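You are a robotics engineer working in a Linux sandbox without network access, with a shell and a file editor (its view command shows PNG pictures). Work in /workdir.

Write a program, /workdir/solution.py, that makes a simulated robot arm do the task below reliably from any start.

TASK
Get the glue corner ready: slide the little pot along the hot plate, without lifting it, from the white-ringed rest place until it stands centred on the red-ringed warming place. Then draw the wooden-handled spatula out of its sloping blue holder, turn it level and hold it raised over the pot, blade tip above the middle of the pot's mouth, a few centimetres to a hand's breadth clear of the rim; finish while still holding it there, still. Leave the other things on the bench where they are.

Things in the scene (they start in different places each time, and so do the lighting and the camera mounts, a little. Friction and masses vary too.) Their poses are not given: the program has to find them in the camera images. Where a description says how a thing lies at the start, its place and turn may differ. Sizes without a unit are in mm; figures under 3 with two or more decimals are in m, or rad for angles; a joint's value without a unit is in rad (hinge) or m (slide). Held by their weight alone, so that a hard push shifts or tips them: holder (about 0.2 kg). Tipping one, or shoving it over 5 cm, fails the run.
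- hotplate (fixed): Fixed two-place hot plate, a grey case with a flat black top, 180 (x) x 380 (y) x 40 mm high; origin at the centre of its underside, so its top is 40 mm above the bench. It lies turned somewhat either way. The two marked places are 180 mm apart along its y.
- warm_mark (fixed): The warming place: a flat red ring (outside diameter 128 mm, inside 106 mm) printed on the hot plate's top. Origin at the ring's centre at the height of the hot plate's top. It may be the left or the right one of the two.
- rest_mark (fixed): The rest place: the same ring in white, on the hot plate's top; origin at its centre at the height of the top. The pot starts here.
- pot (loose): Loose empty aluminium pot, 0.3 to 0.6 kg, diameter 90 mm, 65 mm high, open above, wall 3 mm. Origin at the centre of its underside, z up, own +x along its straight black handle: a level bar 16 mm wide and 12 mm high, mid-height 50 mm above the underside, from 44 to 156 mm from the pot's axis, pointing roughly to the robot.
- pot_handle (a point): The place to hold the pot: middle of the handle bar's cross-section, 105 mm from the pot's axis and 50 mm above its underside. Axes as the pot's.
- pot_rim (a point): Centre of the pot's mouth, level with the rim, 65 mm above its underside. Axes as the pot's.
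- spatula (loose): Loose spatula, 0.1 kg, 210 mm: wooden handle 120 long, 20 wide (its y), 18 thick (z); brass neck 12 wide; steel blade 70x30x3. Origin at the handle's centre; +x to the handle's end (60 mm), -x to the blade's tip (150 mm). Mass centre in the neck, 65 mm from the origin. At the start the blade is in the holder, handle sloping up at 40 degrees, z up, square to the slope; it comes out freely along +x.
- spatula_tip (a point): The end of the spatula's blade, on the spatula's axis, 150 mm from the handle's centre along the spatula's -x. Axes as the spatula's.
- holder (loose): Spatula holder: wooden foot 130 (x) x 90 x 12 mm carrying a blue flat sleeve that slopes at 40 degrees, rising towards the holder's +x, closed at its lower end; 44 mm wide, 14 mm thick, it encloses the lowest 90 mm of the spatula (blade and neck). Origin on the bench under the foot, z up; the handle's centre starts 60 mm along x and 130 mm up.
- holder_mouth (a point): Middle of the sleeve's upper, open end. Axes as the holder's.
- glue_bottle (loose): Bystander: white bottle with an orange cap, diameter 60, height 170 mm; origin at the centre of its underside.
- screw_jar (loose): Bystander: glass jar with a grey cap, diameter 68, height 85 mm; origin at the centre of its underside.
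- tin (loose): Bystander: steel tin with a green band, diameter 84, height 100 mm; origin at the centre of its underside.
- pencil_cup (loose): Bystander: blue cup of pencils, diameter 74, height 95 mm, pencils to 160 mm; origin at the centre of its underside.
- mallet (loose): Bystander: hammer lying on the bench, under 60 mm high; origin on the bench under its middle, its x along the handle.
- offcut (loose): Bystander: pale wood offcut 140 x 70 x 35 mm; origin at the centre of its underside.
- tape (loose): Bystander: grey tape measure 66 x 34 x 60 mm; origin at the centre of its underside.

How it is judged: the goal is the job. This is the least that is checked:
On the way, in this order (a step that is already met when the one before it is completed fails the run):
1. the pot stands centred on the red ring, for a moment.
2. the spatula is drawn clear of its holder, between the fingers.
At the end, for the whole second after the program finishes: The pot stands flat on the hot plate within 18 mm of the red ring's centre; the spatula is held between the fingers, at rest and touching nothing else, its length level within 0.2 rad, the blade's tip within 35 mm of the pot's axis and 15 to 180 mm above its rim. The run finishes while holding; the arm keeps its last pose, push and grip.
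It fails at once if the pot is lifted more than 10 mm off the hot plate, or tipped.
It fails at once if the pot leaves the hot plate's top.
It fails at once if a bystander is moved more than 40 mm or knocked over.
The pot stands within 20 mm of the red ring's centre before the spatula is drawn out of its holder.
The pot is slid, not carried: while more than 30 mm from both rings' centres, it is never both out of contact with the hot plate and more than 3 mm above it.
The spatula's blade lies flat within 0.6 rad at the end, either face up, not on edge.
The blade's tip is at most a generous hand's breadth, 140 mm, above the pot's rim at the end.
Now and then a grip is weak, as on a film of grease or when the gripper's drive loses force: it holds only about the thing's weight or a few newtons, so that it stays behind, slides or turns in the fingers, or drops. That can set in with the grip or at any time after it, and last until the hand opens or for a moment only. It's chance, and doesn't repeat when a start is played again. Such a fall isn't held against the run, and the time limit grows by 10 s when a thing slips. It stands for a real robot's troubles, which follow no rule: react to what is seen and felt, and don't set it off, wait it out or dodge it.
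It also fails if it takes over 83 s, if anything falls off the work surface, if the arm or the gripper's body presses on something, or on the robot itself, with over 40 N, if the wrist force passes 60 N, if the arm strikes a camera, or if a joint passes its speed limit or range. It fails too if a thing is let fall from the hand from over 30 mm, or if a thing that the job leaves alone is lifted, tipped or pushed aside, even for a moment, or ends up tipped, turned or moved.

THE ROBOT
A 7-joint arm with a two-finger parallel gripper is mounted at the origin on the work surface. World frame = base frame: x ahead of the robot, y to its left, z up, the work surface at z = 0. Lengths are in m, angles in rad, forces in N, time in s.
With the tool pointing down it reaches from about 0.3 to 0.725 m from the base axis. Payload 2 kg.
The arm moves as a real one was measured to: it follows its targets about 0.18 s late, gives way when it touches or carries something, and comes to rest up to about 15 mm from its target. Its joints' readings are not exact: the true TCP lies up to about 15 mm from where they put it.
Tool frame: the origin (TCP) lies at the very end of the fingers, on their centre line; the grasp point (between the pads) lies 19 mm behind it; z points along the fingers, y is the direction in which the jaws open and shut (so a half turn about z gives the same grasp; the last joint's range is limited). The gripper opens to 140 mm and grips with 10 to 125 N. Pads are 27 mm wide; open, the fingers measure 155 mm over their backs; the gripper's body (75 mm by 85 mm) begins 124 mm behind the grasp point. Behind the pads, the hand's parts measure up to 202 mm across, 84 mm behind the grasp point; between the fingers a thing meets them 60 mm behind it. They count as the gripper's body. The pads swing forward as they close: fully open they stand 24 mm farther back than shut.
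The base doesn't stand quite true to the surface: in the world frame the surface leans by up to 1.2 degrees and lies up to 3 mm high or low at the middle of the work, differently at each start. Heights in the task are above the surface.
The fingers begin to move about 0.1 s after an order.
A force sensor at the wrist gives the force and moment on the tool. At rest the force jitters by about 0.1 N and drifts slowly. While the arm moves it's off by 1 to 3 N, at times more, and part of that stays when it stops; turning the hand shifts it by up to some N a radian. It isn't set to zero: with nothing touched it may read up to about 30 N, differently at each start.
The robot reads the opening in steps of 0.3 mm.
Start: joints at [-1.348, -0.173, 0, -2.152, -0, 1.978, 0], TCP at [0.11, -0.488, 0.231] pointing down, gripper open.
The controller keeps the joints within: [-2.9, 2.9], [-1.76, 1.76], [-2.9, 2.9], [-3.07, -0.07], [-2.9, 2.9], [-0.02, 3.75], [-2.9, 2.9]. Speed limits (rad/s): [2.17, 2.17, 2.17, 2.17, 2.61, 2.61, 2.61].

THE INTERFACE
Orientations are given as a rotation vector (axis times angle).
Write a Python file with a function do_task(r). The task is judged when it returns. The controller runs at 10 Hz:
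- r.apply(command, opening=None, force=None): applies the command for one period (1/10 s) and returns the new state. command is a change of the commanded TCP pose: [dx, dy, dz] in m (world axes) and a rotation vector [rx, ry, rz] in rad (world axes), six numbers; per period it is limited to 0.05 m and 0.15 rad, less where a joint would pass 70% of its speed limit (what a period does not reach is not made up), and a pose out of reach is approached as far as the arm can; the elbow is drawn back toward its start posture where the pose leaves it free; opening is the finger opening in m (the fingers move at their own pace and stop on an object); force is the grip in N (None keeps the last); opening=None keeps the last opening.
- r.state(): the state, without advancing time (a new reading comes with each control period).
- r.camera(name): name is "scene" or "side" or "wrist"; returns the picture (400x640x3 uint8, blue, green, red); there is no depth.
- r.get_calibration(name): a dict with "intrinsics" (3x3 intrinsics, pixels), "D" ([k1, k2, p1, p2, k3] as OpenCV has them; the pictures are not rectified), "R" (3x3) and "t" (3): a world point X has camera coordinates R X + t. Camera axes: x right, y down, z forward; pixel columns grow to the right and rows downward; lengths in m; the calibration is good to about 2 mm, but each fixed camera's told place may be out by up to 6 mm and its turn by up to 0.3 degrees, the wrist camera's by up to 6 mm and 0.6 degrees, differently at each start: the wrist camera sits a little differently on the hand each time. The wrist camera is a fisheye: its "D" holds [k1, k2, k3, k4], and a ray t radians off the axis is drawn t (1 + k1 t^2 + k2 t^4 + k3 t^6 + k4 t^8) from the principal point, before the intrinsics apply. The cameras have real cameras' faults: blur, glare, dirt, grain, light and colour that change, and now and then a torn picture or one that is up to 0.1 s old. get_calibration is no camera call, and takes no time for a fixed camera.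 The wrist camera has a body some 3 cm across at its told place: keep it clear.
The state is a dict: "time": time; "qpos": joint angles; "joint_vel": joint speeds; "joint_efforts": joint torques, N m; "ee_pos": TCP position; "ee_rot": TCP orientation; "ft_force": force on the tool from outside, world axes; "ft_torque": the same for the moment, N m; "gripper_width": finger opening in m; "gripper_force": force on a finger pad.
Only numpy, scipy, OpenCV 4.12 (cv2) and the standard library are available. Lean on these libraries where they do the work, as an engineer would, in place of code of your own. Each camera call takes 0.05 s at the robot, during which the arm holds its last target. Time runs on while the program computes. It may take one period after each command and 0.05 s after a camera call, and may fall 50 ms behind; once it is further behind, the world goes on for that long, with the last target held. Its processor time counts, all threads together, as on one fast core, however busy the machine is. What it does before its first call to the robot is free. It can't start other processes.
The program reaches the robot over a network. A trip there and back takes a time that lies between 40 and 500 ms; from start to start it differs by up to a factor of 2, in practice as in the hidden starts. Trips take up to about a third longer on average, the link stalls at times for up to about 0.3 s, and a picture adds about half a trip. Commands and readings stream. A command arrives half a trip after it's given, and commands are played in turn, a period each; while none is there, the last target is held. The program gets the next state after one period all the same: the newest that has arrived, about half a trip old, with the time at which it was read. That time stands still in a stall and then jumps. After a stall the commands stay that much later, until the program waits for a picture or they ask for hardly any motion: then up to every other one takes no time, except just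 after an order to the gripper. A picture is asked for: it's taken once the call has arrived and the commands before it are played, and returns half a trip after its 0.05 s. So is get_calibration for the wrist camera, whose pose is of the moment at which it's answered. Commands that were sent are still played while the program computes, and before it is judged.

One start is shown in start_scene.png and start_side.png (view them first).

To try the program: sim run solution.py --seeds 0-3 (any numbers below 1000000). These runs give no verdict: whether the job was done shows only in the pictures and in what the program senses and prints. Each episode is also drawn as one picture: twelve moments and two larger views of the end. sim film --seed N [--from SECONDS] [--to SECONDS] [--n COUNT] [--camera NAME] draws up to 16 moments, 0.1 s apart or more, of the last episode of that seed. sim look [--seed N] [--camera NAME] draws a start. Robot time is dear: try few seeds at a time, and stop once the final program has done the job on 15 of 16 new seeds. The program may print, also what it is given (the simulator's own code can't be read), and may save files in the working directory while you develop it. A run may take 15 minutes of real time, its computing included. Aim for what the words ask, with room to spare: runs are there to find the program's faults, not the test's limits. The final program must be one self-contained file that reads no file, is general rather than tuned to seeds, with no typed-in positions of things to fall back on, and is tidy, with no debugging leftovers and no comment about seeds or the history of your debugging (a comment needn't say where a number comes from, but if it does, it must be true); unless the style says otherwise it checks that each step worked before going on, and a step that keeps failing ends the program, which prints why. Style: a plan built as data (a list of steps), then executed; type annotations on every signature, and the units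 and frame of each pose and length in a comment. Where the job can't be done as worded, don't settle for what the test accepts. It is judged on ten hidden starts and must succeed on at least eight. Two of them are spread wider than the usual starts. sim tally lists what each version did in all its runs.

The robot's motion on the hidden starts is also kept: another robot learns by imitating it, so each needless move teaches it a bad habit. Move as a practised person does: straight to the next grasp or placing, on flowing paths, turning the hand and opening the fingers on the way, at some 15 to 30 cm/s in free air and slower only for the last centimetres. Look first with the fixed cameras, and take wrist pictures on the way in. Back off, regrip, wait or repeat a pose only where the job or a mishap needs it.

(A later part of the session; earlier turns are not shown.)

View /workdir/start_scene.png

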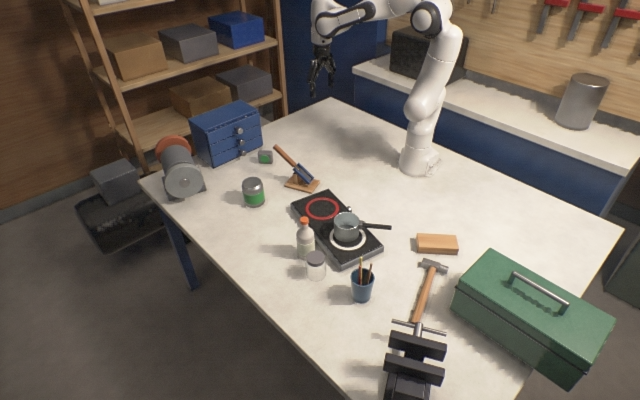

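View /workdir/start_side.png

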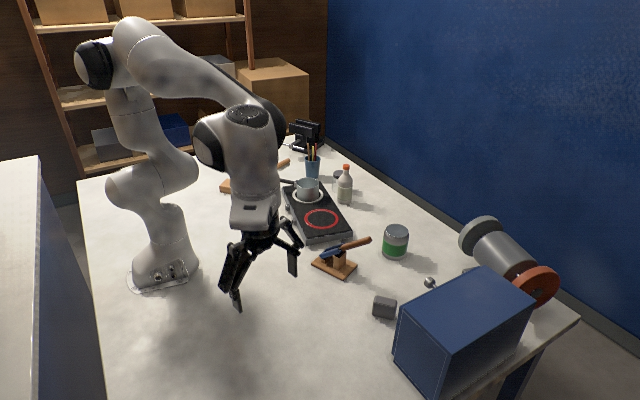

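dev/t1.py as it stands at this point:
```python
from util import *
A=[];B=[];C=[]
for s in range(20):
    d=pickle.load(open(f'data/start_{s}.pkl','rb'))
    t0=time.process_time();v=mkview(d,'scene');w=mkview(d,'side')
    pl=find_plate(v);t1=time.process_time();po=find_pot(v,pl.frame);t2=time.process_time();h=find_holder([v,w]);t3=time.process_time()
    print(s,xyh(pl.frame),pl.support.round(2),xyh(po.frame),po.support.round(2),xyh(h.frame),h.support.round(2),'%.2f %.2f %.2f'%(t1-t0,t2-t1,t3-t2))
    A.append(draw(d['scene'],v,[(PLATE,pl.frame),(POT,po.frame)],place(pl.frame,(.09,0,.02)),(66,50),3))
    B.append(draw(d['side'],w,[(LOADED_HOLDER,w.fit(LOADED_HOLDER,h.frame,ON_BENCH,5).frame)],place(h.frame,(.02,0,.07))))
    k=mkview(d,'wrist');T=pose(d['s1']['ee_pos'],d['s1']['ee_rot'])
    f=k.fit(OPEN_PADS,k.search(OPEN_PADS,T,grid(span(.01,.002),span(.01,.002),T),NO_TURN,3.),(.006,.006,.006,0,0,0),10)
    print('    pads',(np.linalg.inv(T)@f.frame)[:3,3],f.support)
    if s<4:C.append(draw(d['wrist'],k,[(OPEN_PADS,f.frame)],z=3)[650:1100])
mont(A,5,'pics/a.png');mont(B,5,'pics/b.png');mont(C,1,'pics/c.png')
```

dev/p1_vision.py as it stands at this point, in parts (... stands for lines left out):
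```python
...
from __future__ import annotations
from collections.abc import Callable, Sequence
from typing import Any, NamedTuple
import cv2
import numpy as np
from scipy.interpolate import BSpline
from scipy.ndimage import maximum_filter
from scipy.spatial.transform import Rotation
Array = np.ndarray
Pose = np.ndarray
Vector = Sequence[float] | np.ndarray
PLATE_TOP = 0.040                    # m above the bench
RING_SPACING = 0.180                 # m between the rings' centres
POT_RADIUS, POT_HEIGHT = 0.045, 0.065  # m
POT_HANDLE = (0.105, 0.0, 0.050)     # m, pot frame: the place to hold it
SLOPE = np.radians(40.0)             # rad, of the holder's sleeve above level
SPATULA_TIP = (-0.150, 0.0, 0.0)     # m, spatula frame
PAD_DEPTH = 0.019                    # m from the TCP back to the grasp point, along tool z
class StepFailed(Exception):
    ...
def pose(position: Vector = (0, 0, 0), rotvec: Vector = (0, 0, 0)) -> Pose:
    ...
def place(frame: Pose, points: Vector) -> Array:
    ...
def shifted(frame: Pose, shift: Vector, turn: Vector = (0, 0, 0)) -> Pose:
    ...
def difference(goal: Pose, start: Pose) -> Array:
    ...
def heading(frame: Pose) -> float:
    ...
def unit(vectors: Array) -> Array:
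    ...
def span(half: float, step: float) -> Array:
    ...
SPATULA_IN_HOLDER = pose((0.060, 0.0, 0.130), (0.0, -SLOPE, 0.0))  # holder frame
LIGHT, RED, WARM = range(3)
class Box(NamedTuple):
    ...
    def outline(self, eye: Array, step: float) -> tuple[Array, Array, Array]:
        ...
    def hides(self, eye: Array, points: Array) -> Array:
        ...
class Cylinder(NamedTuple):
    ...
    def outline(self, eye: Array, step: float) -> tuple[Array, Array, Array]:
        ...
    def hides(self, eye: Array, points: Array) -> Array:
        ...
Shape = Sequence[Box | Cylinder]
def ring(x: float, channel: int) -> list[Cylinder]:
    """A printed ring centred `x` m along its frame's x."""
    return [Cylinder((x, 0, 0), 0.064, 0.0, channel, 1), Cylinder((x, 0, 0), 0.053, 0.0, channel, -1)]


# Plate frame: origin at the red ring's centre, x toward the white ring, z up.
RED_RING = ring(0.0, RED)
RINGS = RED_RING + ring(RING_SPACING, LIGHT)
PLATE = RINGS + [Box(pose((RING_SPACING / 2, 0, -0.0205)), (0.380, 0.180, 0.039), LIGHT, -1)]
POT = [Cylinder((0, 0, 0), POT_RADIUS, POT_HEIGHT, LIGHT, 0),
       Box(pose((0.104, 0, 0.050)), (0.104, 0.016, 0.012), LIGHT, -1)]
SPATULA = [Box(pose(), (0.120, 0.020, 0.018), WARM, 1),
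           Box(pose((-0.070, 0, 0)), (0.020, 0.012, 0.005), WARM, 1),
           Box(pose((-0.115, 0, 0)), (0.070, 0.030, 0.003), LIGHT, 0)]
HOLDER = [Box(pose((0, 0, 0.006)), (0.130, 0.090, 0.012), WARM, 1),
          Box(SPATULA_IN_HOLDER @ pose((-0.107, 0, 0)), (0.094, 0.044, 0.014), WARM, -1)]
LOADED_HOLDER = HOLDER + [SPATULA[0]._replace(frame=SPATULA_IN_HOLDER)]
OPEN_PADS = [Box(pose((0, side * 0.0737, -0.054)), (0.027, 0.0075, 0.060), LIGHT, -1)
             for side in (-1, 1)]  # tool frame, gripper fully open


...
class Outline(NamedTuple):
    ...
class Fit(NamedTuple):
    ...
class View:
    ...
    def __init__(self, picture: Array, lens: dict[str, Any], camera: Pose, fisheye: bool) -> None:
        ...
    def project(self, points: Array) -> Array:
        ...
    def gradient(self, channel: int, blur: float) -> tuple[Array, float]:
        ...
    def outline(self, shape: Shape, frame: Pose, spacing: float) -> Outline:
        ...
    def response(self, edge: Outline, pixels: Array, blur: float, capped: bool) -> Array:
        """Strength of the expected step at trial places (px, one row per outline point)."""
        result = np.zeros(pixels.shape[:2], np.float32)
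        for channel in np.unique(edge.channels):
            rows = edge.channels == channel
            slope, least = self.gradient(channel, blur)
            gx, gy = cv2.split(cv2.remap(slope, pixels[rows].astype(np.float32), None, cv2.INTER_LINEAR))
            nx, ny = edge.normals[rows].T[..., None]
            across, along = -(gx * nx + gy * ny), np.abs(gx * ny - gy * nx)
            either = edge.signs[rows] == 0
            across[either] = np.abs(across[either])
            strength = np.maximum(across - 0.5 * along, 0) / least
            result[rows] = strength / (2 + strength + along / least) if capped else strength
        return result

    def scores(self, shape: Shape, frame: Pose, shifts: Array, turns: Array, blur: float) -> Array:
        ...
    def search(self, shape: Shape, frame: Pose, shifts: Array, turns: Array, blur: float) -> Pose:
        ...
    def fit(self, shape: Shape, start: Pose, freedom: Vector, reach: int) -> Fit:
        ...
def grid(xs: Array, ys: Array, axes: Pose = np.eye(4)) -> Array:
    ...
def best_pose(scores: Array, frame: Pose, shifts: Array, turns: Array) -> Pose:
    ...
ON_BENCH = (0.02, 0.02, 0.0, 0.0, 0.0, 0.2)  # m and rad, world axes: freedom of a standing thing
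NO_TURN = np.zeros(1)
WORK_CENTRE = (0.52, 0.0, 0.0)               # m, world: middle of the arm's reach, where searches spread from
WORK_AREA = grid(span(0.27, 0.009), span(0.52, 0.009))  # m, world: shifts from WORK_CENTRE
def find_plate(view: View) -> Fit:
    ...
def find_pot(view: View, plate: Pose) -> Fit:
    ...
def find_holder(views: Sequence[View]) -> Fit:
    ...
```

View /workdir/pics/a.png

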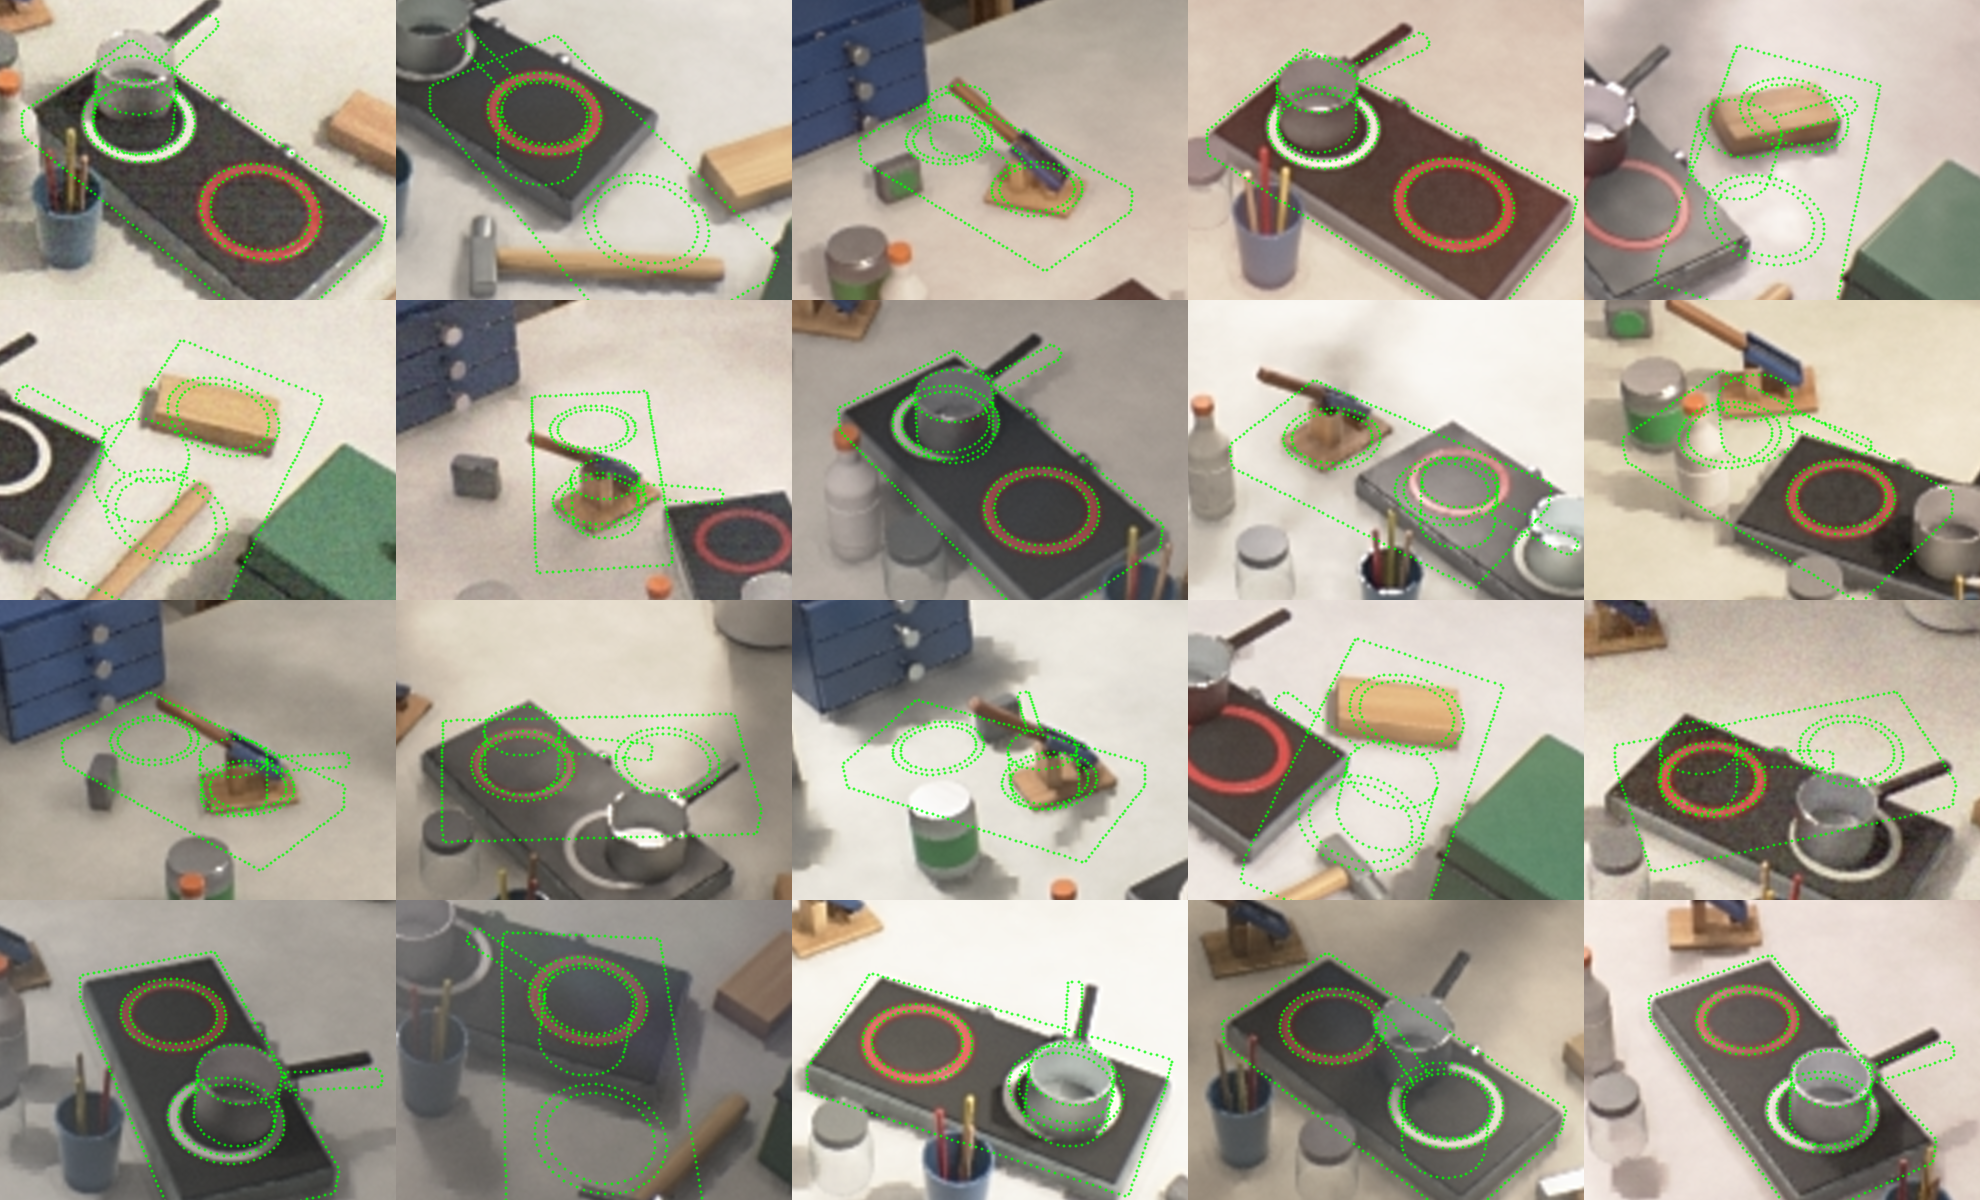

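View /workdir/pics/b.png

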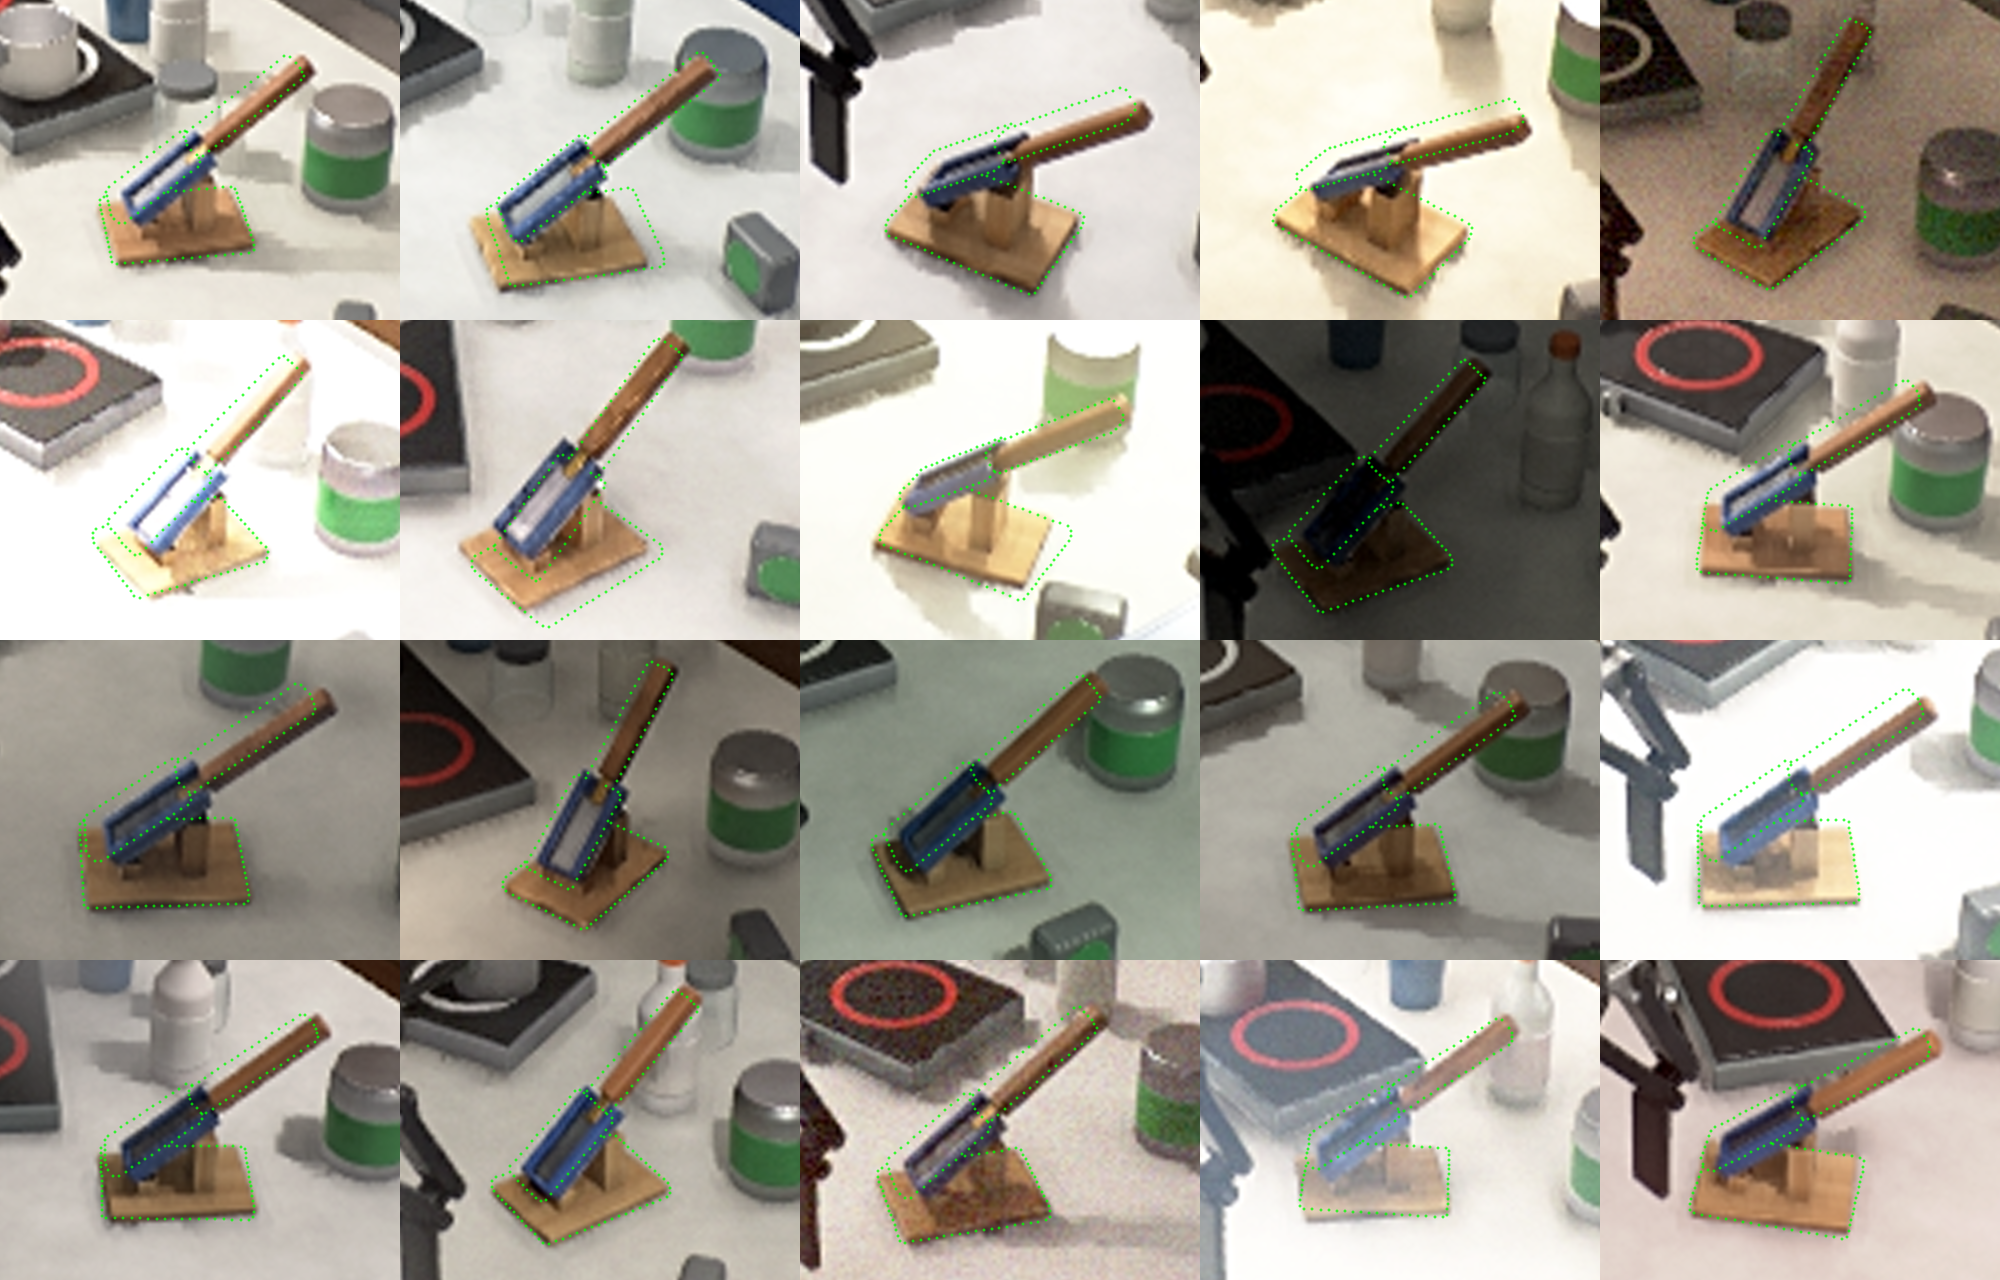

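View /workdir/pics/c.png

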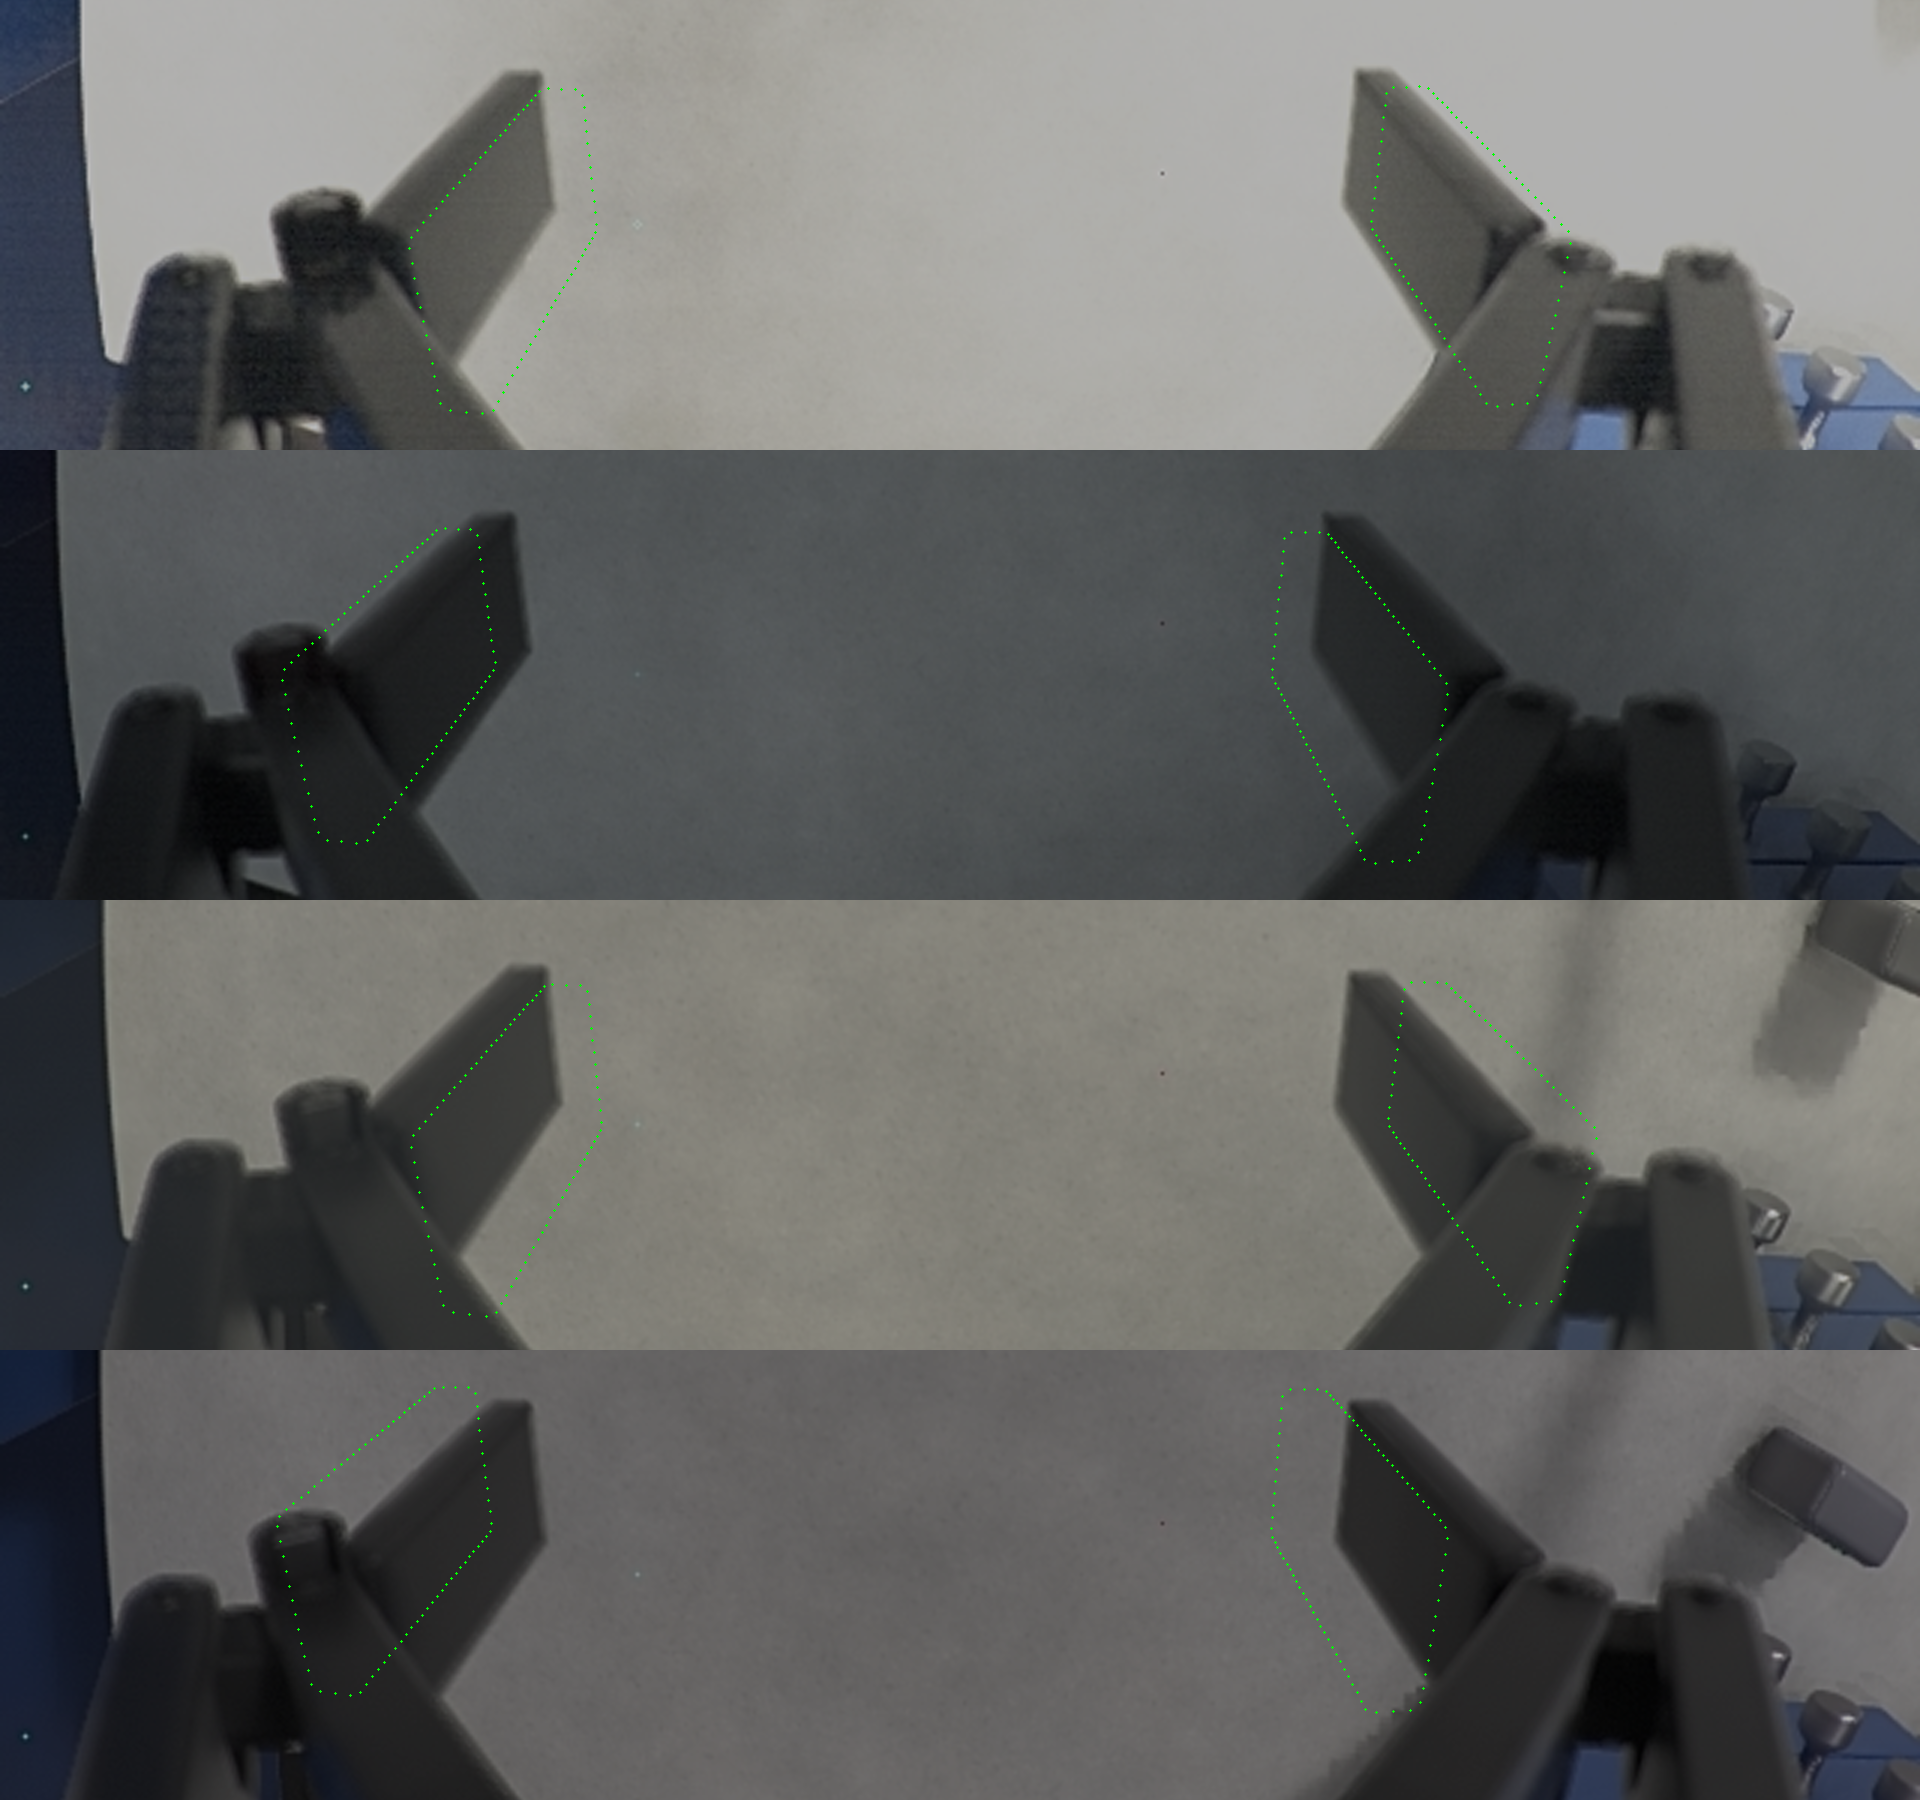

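```bash
cd /workdir; python3 - <<'E'
p='dev/p1_vision.py';s=open(p).read()
s=s.replace("""            either = edge.signs[rows] == 0
            across[either] = np.abs(across[either])
""","""            either = edge.signs[rows] == 0
            across[either] = np.abs(across[either])
""").replace("nx, ny = edge.normals[rows].T[..., None]","nx, ny = np.where(edge.signs[rows] < 0, 1, -1).astype(np.float32)[:, None] * edge.normals[rows].T[..., None]").replace("across, along = -(gx * nx + gy * ny),","across, along = gx * nx + gy * ny,")
s=s.replace("Box(pose((0, 0, 0.006))","Box(pose((-0.015, 0, 0.006))")
open(p,'w').write(s)
E
OPENBLAS_NUM_THREADS=1 python3 dev/t1.py
```

View /workdir/pics/a.png

View /workdir/pics/b.png

```text
0 [ 0.5979  0.3175  0.04   -1.5809] [0.76 0.76 0.77 0.69 0.4 ] [ 0.5763  0.1098  0.04   -3.0386] [0.57 0.83] [ 0.5848 -0.1486 -0.     -0.3908] [0.81 0.91 0.68] 0.30 0.15 0.60
    pads [ 0.0034 -0.0015 -0.0037] [0.4546 0.433 ]
1 [ 0.5213  0.228   0.04   -1.4616] [0.78 0.66 0.68 0.66 0.57] [0.5456 0.0666 0.04   2.9186] [0.69 0.79] [ 0.5607 -0.2887 -0.     -0.2638] [0.62 0.71 0.79] 0.27 0.13 0.60
    pads [ 0.0025  0.004  -0.0021] [0.4564 0.6136]
2 [ 0.5353  0.2202  0.04   -1.5644] [0.69 0.5  0.78 0.66 0.51] [ 0.5342  0.1564  0.04   -2.3894] [0.69 0.92] [ 0.4123 -0.3239 -0.     -1.0027] [0.83 0.6  0.82] 0.24 0.14 0.57
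    pads [ 0.0039 -0.001  -0.    ] [0.4715 0.547 ]
3 [ 0.5899  0.2765  0.04   -1.4177] [0.9  0.63 0.73 0.69 0.48] [ 0.62    0.0907  0.04   -3.091 ] [0.66 0.81] [ 0.4673 -0.3315 -0.     -1.2024] [0.85 0.76 0.81] 0.28 0.15 0.56
    pads [-0.0004  0.0001 -0.0035] [0.5204 0.6386]
4 [ 0.5556  0.2939  0.04   -1.8415] [0.6  0.77 0.47 0.56 0.75] [ 0.5294  0.207   0.04   -3.0199] [0.64 0.82] [ 0.5266 -0.1994 -0.      0.2926] [0.77 0.53 0.75] 0.24 0.12 0.60
    pads [-0.0013 -0.0002  0.0024] [0.4517 0.3889]
5 [0.594  0.0561 0.04   1.8147] [0.61 0.48 0.67 0.64 0.54] [0.5722 0.1588 0.04   3.0878] [0.52 0.81] [ 0.5903 -0.2223 -0.      0.0021] [0.71 0.61 0.79] 0.27 0.14 0.63
    pads [-0.0044 -0.0015  0.0012] [0.5113 0.4709]
6 [ 0.4327 -0.0623  0.04    1.0659] [0.66 0.57 0.63 0.46 0.54] [0.5307 0.096  0.04   2.5128] [0.68 0.67] [ 0.4981 -0.2698 -0.      0.0128] [0.79 0.89 0.62] 0.26 0.13 0.64
    pads [ 0.0002 -0.0018 -0.006 ] [0.4873 0.3938]
7 [ 0.5993  0.155   0.04   -1.6832] [0.8  0.68 0.56 0.45 0.38] [ 0.5867  0.0005  0.04   -3.0271] [0.65 0.84] [ 0.5319 -0.3399 -0.     -0.9902] [0.83 0.82 0.83] 0.27 0.16 0.62
    pads [ 0.0002  0.0012 -0.0024] [0.5166 0.6296]
8 [0.4582 0.0435 0.04   1.5661] [0.64 0.55 0.7  0.75 0.64] [ 0.4716  0.228   0.04   -3.1251] [0.73 0.8 ] [ 0.4902 -0.1649 -0.     -0.001 ] [0.74 0.81 0.67] 0.27 0.12 0.55
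    pads [ 0.0011  0.0019 -0.0015] [0.445  0.5826]
9 [0.6117 0.0316 0.04   1.9806] [0.75 0.62 0.54 0.41 0.55] [ 0.5721  0.1779  0.04   -2.7922] [0.68 0.77] [ 0.5345 -0.2277 -0.     -0.5933] [0.88 0.68 0.77] 0.24 0.15 0.62
    pads [-0.0005 -0.0025 -0.0025] [0.5245 0.5794]
10 [ 0.5298  0.3228  0.04   -1.556 ] [0.67 0.61 0.74 0.87 0.54] [ 0.5154  0.2463  0.04   -3.0734] [0.53 0.81] [ 0.4721 -0.3102 -0.     -0.4546] [0.79 0.77 0.81] 0.29 0.15 0.61
    pads [0.0032 0.0039 0.0015] [0.4691 0.5791]
11 [0.5111 0.0095 0.04   1.47  ] [0.75 0.58 0.52 0.52 0.56] [0.5225 0.2172 0.04   3.1267] [0.68 0.65] [ 0.5784 -0.1929 -0.      0.3362] [0.79 0.91 0.66] 0.28 0.14 0.65
    pads [ 0.0042 -0.0024  0.0011] [0.4776 0.5406]
12 [ 0.546   0.284   0.04   -1.6795] [0.88 0.62 0.44 0.52 0.55] [ 0.5234  0.1442  0.04   -3.0241] [0.48 0.83] [ 0.5073 -0.2529 -0.     -0.2301] [0.85 0.9  0.77] 0.27 0.16 0.61
    pads [-0.002   0.0009 -0.0044] [0.4133 0.624 ]
13 [ 0.5158  0.2663  0.04   -1.5472] [0.67 0.65 0.73 0.8  0.61] [0.4932 0.1835 0.04   3.0522] [0.67 0.82] [ 0.5296 -0.2672 -0.     -0.4577] [0.81 0.85 0.62] 0.24 0.13 0.62
    pads [-0.0004 -0.0034 -0.0035] [0.4957 0.573 ]
14 [0.5539 0.0709 0.04   1.8336] [0.81 0.54 0.69 0.68 0.37] [0.5239 0.2374 0.04   2.8903] [0.69 0.74] [ 0.4307 -0.2841 -0.     -0.5502] [0.73 0.89 0.55] 0.26 0.15 0.58
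    pads [ 0.0023 -0.0011 -0.0018] [0.524  0.5876]
15 [0.4722 0.0522 0.04   1.0844] [0.79 0.53 0.75 0.63 0.38] [0.5465 0.2147 0.04   2.6484] [0.57 0.73] [ 0.5635 -0.2156 -0.     -0.4601] [0.74 0.86 0.62] 0.25 0.14 0.56
    pads [-0.0007  0.0057 -0.0048] [0.4707 0.6402]
16 [ 0.5368  0.3064  0.04   -1.1423] [0.83 0.66 0.54 0.49 0.4 ] [ 0.6319  0.1267  0.04   -2.8189] [0.6  0.86] [ 0.5338 -0.1783 -0.      0.0131] [0.78 0.89 0.78] 0.26 0.13 0.53
    pads [ 0.0029  0.0008 -0.0036] [0.5086 0.6017]
17 [0.5831 0.0786 0.04   1.8996] [0.71 0.6  0.51 0.43 0.57] [ 0.5377  0.266   0.04   -2.5967] [0.68 0.9 ] [ 0.5013 -0.1988 -0.     -0.2217] [0.75 0.58 0.77] 0.25 0.13 0.56
    pads [-0.0038  0.0009 -0.0053] [0.457  0.4868]
18 [0.5827 0.049  0.04   1.5851] [0.72 0.41 0.8  0.72 0.4 ] [ 0.6259  0.2655  0.04   -1.7559] [0.54 0.23] [ 0.5427 -0.1601 -0.     -0.5006] [0.78 0.81 0.76] 0.25 0.14 0.59
    pads [ 0.004  -0.0011 -0.0051] [0.5003 0.4052]
19 [ 0.5437 -0.04    0.04    1.3287] [0.79 0.54 0.71 0.6  0.59] [0.59   0.1466 0.04   3.0012] [0.73 0.77] [ 0.4343 -0.2563 -0.     -0.6663] [0.88 0.88 0.68] 0.28 0.14 0.59
    pads [ 0.0007  0.0033 -0.0005] [0.4731 0.5367]
```

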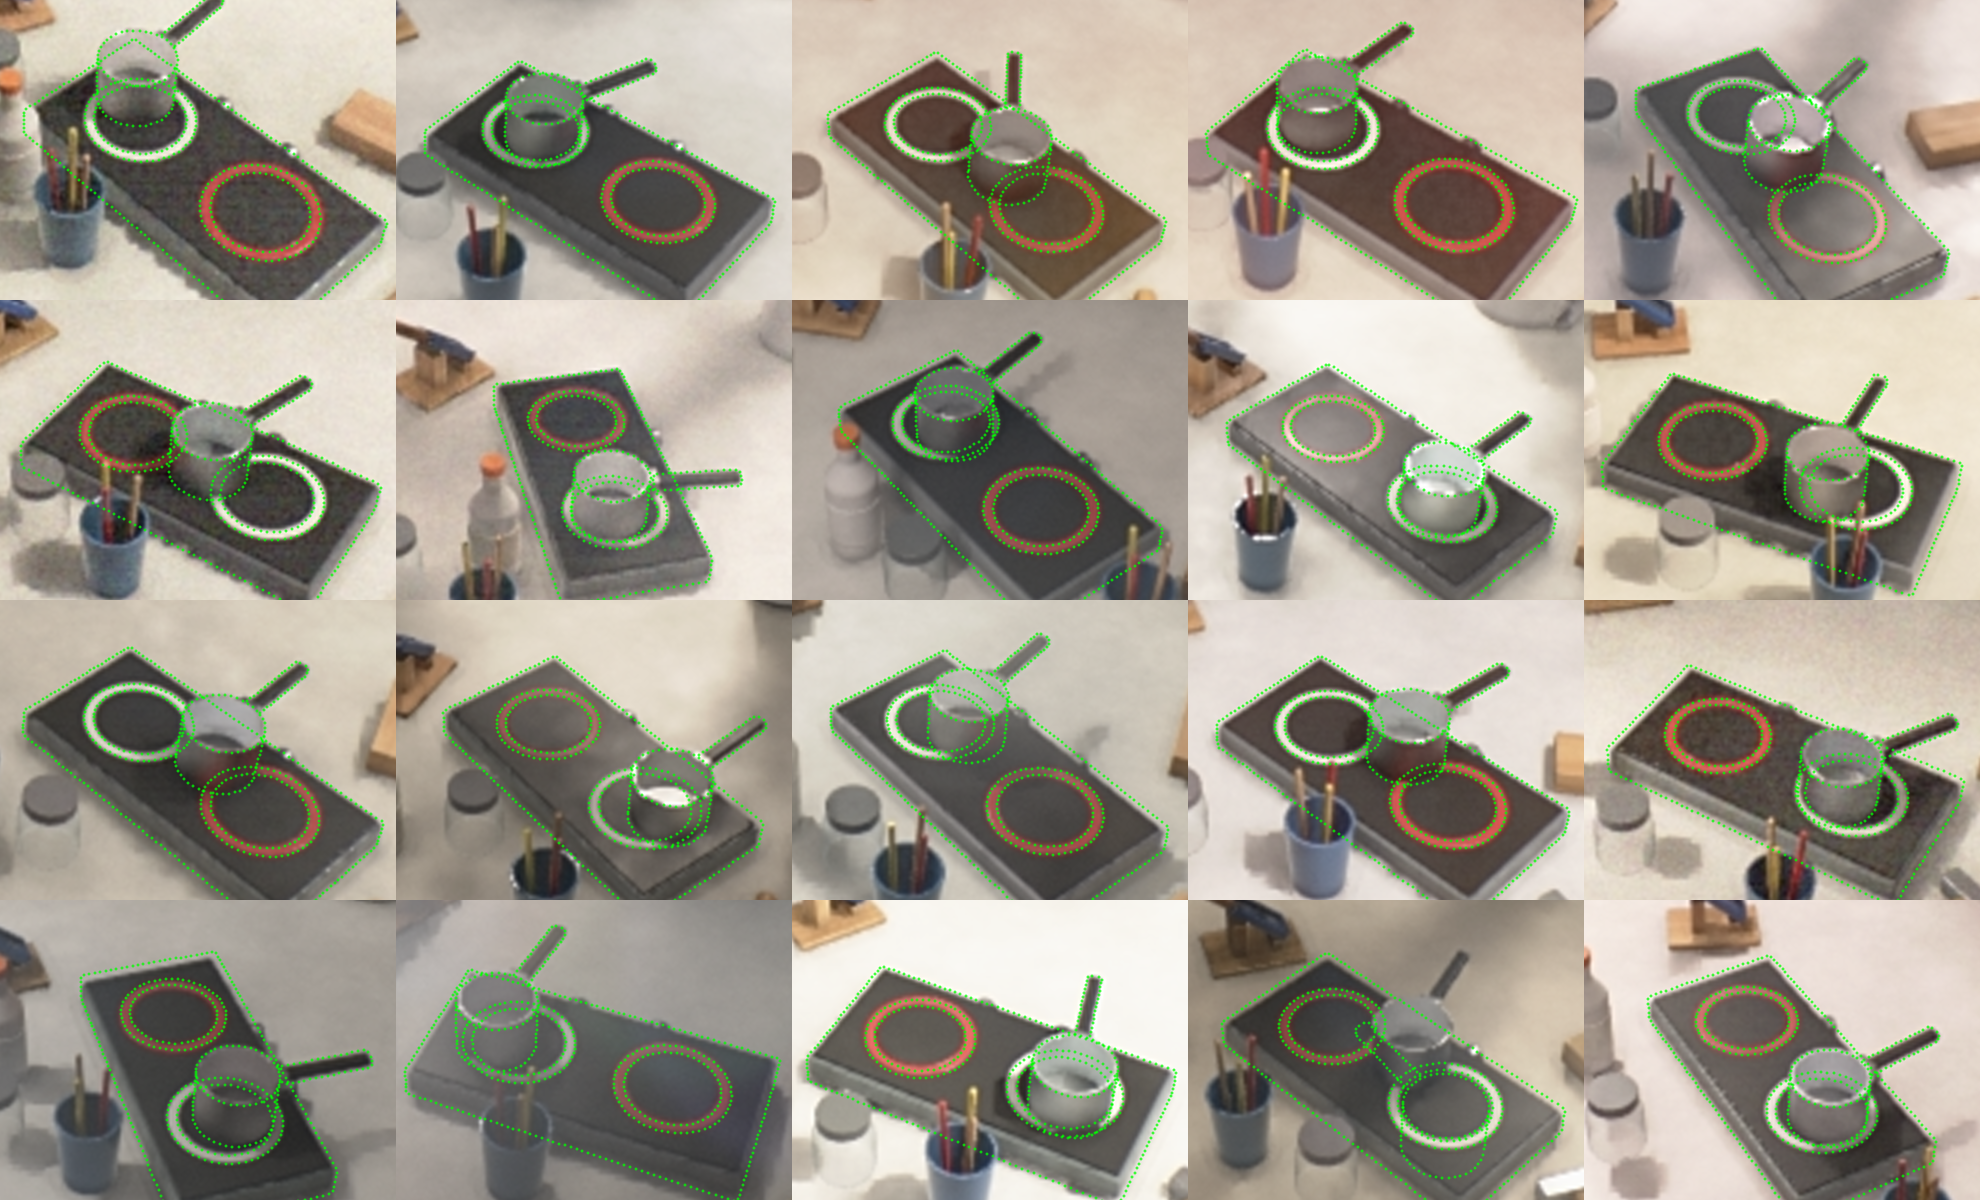

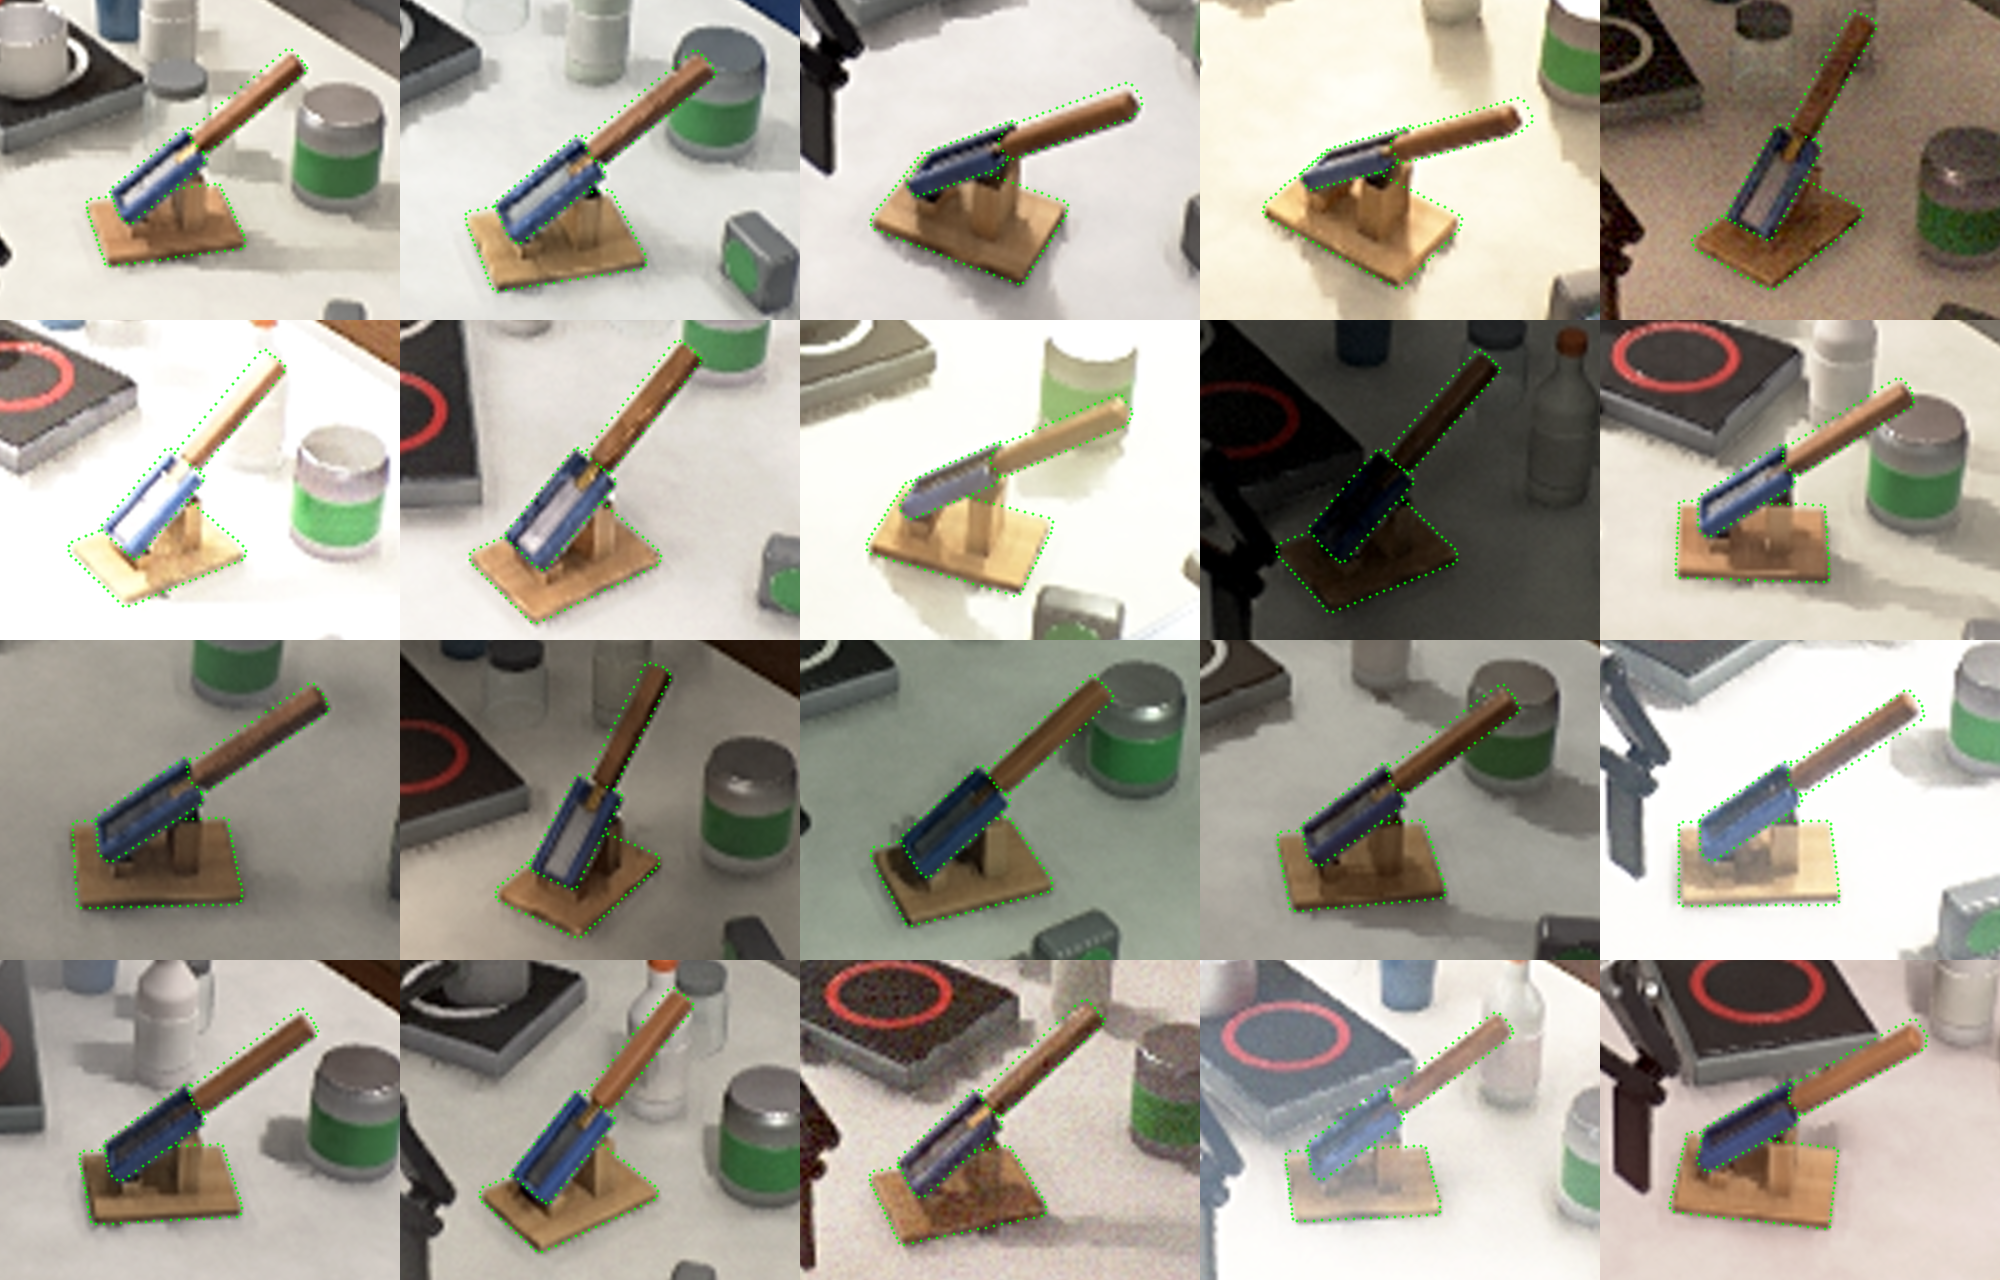

